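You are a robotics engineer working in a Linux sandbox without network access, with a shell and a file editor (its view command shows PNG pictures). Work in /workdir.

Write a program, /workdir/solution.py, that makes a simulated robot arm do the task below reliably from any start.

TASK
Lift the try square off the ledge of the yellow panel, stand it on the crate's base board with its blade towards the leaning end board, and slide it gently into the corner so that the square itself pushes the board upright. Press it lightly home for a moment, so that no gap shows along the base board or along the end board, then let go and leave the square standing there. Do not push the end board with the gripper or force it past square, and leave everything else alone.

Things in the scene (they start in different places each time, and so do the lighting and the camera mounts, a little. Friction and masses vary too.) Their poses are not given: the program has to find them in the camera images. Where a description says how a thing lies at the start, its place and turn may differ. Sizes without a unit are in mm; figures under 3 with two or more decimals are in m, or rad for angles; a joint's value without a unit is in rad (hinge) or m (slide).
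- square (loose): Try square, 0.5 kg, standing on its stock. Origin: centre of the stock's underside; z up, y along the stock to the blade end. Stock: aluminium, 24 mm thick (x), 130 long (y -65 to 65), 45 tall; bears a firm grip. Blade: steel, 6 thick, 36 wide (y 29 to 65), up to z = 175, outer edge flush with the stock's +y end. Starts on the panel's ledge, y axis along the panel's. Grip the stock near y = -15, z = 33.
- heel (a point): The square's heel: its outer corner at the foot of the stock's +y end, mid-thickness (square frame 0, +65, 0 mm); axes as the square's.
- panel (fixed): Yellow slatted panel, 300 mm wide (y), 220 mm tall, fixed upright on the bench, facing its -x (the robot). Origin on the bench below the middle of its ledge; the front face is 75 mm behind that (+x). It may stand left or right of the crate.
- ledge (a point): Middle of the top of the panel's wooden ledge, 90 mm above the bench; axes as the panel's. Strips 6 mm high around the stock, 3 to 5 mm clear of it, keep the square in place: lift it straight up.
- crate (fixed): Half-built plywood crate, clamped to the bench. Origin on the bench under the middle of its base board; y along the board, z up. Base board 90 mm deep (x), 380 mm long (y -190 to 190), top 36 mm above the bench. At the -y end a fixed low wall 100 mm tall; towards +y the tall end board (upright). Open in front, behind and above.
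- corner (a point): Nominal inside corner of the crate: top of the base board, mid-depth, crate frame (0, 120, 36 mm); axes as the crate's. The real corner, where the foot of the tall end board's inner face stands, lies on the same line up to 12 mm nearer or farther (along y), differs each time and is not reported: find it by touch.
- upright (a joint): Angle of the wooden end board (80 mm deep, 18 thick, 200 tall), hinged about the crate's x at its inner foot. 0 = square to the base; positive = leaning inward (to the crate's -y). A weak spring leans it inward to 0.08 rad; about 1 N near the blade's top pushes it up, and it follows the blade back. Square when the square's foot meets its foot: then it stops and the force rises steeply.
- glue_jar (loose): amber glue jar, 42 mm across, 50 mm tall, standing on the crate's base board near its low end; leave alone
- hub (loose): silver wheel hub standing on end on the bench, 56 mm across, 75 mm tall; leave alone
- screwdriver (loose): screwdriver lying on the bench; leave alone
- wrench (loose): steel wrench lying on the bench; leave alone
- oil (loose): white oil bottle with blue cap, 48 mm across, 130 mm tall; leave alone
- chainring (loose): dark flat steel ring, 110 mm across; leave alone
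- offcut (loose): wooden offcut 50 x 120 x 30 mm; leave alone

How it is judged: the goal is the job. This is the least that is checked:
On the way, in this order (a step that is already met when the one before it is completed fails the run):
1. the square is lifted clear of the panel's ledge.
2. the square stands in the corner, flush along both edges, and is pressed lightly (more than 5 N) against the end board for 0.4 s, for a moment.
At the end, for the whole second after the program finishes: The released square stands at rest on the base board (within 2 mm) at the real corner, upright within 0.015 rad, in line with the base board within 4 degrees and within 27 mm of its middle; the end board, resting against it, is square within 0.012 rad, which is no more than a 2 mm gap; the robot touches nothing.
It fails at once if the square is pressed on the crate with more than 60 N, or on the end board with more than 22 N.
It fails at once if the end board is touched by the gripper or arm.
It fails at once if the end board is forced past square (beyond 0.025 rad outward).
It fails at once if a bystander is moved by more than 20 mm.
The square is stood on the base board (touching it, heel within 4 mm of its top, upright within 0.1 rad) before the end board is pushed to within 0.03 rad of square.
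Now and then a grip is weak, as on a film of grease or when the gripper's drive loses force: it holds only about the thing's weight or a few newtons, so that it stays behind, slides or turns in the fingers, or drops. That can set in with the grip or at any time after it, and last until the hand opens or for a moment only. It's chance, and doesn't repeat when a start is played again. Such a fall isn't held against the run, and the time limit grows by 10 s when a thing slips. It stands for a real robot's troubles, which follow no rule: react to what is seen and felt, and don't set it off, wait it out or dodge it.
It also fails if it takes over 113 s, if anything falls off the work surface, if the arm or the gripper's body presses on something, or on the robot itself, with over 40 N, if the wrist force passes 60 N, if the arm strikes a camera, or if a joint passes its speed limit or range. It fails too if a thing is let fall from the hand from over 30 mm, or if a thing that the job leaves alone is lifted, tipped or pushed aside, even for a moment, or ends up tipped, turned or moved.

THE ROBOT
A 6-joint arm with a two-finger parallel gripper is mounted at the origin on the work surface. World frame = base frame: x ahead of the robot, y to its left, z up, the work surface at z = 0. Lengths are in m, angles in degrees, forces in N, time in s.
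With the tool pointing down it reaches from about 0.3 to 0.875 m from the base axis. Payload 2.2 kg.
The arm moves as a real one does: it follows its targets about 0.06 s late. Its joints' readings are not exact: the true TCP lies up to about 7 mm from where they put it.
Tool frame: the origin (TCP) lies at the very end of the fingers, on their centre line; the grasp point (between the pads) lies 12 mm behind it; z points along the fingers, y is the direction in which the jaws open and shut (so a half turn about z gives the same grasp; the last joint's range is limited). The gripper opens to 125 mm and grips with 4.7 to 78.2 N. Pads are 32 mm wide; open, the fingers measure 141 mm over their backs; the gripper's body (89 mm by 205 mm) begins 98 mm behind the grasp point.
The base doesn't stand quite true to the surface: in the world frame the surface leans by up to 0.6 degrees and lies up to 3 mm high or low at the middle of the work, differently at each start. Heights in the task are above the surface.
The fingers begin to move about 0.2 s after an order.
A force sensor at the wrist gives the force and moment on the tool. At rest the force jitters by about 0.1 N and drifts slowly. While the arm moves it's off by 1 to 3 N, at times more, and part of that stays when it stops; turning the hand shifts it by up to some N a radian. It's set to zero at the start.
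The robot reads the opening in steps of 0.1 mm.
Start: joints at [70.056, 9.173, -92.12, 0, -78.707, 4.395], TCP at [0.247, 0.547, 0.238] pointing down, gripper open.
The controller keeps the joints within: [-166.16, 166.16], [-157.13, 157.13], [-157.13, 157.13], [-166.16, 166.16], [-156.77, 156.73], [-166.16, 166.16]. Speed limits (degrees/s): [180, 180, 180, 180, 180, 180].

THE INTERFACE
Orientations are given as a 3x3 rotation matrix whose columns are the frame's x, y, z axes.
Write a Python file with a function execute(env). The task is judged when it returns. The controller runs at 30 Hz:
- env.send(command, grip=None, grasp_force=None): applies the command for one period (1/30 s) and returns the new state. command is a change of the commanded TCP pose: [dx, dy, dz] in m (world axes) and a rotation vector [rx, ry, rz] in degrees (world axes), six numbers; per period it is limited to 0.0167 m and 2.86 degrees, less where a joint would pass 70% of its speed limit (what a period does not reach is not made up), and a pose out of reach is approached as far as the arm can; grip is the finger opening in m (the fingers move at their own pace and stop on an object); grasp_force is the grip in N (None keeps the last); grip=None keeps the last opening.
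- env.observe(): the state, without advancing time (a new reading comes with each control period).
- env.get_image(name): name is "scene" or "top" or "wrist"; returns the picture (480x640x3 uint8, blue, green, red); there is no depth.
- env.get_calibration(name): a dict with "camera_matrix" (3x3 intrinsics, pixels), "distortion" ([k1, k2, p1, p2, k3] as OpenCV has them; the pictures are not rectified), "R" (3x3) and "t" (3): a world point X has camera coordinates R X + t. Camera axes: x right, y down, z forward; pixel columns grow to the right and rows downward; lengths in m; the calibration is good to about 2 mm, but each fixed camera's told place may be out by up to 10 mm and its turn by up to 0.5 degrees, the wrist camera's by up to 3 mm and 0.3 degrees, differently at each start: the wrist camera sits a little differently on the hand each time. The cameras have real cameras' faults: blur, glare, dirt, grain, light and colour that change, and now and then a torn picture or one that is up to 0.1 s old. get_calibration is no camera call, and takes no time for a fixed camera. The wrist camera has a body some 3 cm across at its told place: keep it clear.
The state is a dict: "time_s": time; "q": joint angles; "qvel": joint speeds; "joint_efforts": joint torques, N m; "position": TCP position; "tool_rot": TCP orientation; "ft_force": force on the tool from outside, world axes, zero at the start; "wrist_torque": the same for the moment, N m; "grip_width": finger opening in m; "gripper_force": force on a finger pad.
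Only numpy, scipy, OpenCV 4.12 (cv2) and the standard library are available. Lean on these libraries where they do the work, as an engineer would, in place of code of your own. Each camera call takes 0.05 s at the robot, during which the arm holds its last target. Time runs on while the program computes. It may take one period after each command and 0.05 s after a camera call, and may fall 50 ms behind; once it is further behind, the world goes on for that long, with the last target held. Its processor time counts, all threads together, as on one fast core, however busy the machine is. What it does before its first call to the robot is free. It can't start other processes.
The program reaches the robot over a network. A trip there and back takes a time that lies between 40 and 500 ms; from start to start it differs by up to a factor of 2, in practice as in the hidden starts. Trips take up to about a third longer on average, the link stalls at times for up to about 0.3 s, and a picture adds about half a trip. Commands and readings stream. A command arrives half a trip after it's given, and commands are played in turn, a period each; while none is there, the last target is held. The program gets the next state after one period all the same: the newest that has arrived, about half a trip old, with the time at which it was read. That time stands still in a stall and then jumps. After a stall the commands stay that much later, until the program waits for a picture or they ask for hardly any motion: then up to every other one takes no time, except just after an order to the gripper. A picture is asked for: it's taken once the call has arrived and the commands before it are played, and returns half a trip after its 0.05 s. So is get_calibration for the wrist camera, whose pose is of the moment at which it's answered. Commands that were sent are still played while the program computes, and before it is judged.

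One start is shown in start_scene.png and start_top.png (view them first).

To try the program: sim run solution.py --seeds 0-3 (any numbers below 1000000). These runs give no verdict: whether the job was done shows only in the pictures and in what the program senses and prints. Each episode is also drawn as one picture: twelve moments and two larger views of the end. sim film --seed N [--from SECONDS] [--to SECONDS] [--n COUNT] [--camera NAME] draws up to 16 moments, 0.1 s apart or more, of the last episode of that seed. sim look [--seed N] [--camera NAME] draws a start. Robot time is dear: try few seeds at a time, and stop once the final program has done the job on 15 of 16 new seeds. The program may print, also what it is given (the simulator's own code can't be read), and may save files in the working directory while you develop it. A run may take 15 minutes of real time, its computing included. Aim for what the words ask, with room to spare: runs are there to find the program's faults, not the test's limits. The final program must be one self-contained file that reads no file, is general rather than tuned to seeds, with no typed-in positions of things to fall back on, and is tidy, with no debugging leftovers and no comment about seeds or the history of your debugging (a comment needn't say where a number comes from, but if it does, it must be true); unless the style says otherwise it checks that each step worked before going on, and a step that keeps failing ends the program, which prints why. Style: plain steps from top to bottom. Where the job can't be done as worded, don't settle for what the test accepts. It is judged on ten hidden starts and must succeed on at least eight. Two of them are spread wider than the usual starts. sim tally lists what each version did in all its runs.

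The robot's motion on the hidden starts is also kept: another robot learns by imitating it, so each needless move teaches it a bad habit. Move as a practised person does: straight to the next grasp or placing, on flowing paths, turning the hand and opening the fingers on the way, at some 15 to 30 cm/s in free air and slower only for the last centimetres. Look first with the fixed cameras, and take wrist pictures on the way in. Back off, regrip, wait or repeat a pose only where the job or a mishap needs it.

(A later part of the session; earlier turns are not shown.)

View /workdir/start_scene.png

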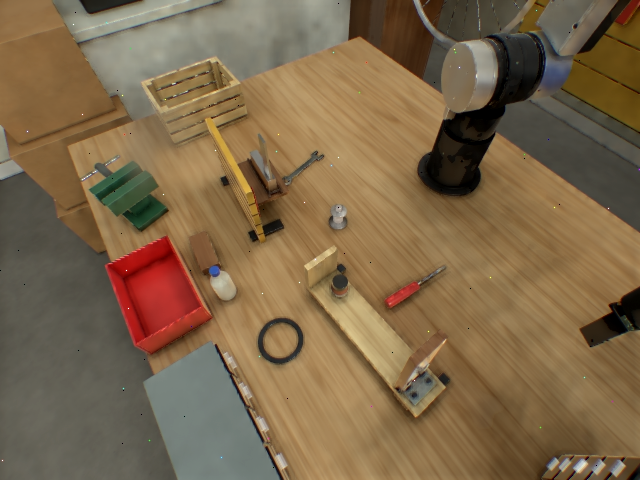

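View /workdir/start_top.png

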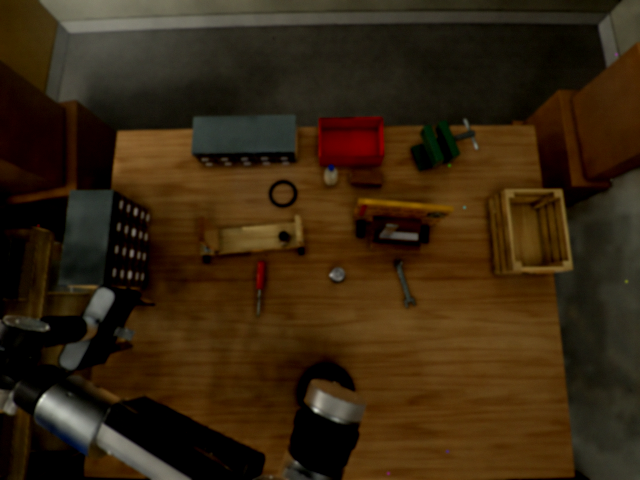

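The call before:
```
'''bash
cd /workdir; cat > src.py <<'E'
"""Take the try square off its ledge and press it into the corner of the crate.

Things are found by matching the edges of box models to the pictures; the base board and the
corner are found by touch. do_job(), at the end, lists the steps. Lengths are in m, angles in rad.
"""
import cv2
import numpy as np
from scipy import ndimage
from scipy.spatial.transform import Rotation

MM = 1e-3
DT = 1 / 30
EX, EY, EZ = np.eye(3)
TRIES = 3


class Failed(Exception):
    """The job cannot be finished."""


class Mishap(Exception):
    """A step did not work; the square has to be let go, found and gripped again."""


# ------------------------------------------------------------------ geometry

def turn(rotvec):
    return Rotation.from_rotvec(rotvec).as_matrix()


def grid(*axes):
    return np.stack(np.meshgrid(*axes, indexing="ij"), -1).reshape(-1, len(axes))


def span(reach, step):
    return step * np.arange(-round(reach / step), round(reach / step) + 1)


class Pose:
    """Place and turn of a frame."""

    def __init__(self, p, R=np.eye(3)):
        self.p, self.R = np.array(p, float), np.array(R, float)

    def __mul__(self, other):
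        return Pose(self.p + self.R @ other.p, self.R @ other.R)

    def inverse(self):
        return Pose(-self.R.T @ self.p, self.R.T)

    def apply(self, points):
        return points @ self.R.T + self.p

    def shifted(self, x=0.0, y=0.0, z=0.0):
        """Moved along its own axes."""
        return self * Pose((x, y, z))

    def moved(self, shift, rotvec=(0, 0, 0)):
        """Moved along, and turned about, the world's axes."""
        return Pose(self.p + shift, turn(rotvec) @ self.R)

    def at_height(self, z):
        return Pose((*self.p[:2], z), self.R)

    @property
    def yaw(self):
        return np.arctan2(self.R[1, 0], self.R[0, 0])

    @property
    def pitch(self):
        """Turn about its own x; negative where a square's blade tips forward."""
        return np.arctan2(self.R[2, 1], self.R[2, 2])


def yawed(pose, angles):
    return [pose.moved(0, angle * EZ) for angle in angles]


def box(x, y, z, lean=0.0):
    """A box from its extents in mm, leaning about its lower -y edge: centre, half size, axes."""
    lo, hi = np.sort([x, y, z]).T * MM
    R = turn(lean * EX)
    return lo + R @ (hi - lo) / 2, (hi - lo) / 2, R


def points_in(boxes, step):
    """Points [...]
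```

View /workdir/pics/z.png

```text
b0d1_0
   fallen rest=[0. 0.] sq=[571.4 226.4   5.2][-4.88  1.05 -5.35] q=0.39
   fallen rest=[0.   0.04] sq=[567.6 237.   35.1][-4.16  0.95  2.04] q=0.29
   fallen rest=[0.   0.09] sq=[574.6 256.   83.7][-1.68  0.34 -3.56] q=0.41
   fallen rest=[-1.57  0.  ] sq=[571.1 198.3  68.9][-89.02   1.95  -1.35] q=0.93
   fallen rest=[-1.57  0.04] sq=[571.9 203.7  94.3][-89.63   2.11  -1.42] q=0.96
   fallen rest=[-1.57  0.09] sq=[573.4 218.2 148.3][-94.     2.53  -1.72] q=0.74
   fallen rest=[-0.25  0.  ] sq=[570.7 221.   14. ][-17.98   1.79  -3.25] q=0.56
   fallen rest=[0.25 0.  ] sq=[569.1 232.9  11.2][ 8.15 -0.12  0.39] q=0.43
   fallen rest=[-1.82  0.  ] sq=[570.8 183.9 102.3][-108.32    2.8    -0.84] q=0.85
   fallen rest=[-1.32  0.  ] sq=[570.9 200.4  57.6][-80.23   2.05  -1.6 ] q=0.83
1.124830298
hold -1.2000000000000002
   inhand hold=[ -5.   20.8 -29.6][ 0.15  0.33 -0.13] q=0.45
   inhand hold=[  0.4 -21.8   8. ][-117.8    -0.09    0.18] q=0.67
spot [0.08007601 0.27652863 0.0628441 ]
2fe7_0
   fallen rest=[0. 0.] sq=[ 504.  -124.8   -6.8][-4.46  1.05  2.27] q=0.89
   fallen rest=[0.   0.04] sq=[ 504.5 -121.8   28.2][-4.45  0.54  2.56] q=0.62
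   fallen rest=[0.   0.09] sq=[ 499.3 -117.6   84.6][-4.68  1.29  1.99] q=0.66
   fallen rest=[-1.57  0.  ] sq=[ 500.5 -230.2   70.1][-94.43  -2.25   1.86] q=0.45
   fallen rest=[-1.57  0.04] sq=[ 500.8 -228.2   94.8][-94.23  -2.04   2.07] q=0.45
   fallen rest=[-1.57  0.09] sq=[ 497.5 -224.   149.5][-95.91  -2.02   3.48] q=0.44
   fallen rest=[-0.25  0.  ] sq=[ 503.9 -124.9    8.6][-13.31  -0.21   2.14] q=0.67
   fallen rest=[0.25 0.  ] sq=[ 504.  -112.2   18.1][6.7  0.91 2.47] q=0.63
   fallen rest=[-1.82  0.  ] sq=[ 493.3 -217.2  103.6][-107.35   -2.19    1.54] q=0.64
   fallen rest=[-1.32  0.  ] sq=[ 495.7 -241.4   56. ][-79.33  -0.95   3.12] q=0.44
0.9796735490000006
hold 0.0
spot [ 0.26530482 -0.48747616  0.06337696]
8555_0
   fallen rest=[0. 0.] sq=[728.5  52.4  -7.1][-4.86 -1.06 34.23] q=0.15
   fallen rest=[0.   0.04] sq=[716.1  61.   28.8][-4.66 -1.25 35.58] q=0.09
   fallen rest=[0.   0.09] sq=[715.8  49.5  87.2][-3.82 -1.22 36.76] q=0.1
   fallen rest=[-1.57  0.  ] sq=[731.4  -9.4  56.4][-90.65  24.8  -23.55] q=0.26
   fallen rest=[-1.57  0.04] sq=[719.6  11.1  99.6][-86.54  28.77 -27.13] q=0.19
   fallen rest=[-1.57  0.09] sq=[696.5  16.6 150.7][-84.65  34.57 -33.89] q=0.16
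   fallen rest=[-0.25  0.  ] sq=[713.6  44.   14.5][-8.91 -0.97 26.42] q=0.14
   fallen rest=[0.25 0.  ] sq=[724.   62.9  14.2][13.1   3.11 32.67] q=0.14
   fallen rest=[-1.82  0.  ] sq=[704.5  -6.6 104.4][-110.72    0.96   -1.  ] q=0.16
   fallen rest=[-1.32  0.  ] sq=[ 486.9 -101.8   56.7][-79.01  17.98 -20.29] q=0.06
1.029259829
spot [0.45049778 0.30703334 0.06296525]
1bee_0
   fallen rest=[0. 0.] sq=[ 361.4 -199.5   -7.3][-2.11 -1.05 76.5 ] q=0.28
   fallen rest=[0.   0.04] sq=[ 422.8 -258.5   30.5][-5.49  0.41  6.96] q=0.27
   fallen rest=[0.   0.09] sq=[ 430.2 -250.4   77.4][-6.13  0.16  8.8 ] q=0.27
   fallen rest=[-1.57  0.  ] sq=[ 410.9 -251.5   50.8][-81.16 -47.35  47.44] q=0.14
   fallen rest=[-1.57  0.04] sq=[ 439.7 -212.2   86.9][-80.61 -60.57  58.55] q=0.34
   fallen rest=[-1.57  0.09] sq=[ 486.  -242.3  141.6][-74.2  -49.94  54.04] q=0.2
   fallen rest=[-0.25  0.  ] sq=[ 444.  -351.1   12.9][-9.35  0.67  3.01] q=0.14
   fallen rest=[0.25 0.  ] sq=[456.4 -44.6   2.2][ 7.93  3.4  37.71] q=0.13
   fallen rest=[-1.82  0.  ] sq=[ 436.5 -301.    97.5][-109.02   15.1   -10.01] q=0.16
   fallen rest=[-1.32  0.  ] sq=[ 453.8 -224.5   60.2][-60.76 -49.77  63.65] q=0.28
1.0131861219999987
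spot [ 0.23048019 -0.43791088  0.05648901]
8bac_0
   fallen rest=[0. 0.] sq=[396.7 261.6  -1.2][-1.15  1.55 -5.93] q=0.18
   fallen rest=[0.   0.04] sq=[368.9 219.2  27.7][-4.83 -1.93 45.18] q=0.33
   fallen rest=[0.   0.09] sq=[378.9 253.9  94.7][ 6.84  2.51 41.37] q=0.25
   fallen rest=[-1.57  0.  ] sq=[402.4 160.5  68.9][-94.61   5.72  -2.38] q=0.4
   fallen rest=[-1.57  0.04] sq=[405.4 145.3  95.1][-95.61   5.4   -2.05] q=0.38
   fallen rest=[-1.57  0.09] sq=[415.4 121.7 148.9][-95.37   1.48  -0.91] q=0.24
   fallen rest=[-0.25  0.  ] sq=[398.9  71.2  19.8][-14.21   1.93 -14.04] q=0.25
   fallen rest=[0.25 0.  ] sq=[401.1 286.   11.1][13.88 -0.17 -6.86] q=0.14
   fallen rest=[-1.82  0.  ] sq=[406.  109.9 100.4][-109.24    2.26   -2.47] q=0.41
   fallen rest=[-1.32  0.  ] sq=[394.7 130.3  57.1][-76.26   8.66  -3.71] q=0.31
1.2444615120000009
spot [0.0999277  0.28230925 0.06375833]
8ff2_0
   fallen rest=[0. 0.] sq=[397.7  69.9   3.2][ -4.14   2.37 -55.51] q=0.26
   fallen rest=[0.   0.04] sq=[405.4  71.7  29.4][-4.34  1.36 -8.44] q=0.07
   fallen rest=[0.   0.09] sq=[412.7 100.9  88.1][ 0.24  0.67 -6.5 ] q=0.05
   fallen rest=[-1.57  0.  ] sq=[349.3  73.2  58.7][-81.46  61.09 -53.86] q=0.1
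   fallen rest=[-1.57  0.04] sq=[375.5  18.1 103.7][-94.11   7.54  -6.01] q=0.1
   fallen rest=[-1.57  0.09] sq=[413.6 117.3 154.9][-82.23  54.28 -50.  ] q=0.14
   fallen rest=[-0.25  0.  ] sq=[399.2  28.7  19.7][-14.62   1.2   -9.4 ] q=0.11
   fallen rest=[0.25 0.  ] sq=[407.9 100.4  14.4][ 10.86  -2.4  -37.59] q=0.09
   fallen rest=[-1.82  0.  ] sq=[381.8  40.1  98.5][-108.57    9.95   -4.5 ] q=0.12
   fallen rest=[-1.32  0.  ] sq=[339.1 -22.1  55.9][-67.37  21.34 -29.56] q=0.08
1.3335072419999996
spot [0.30086095 0.37679905 0.06251777]
```

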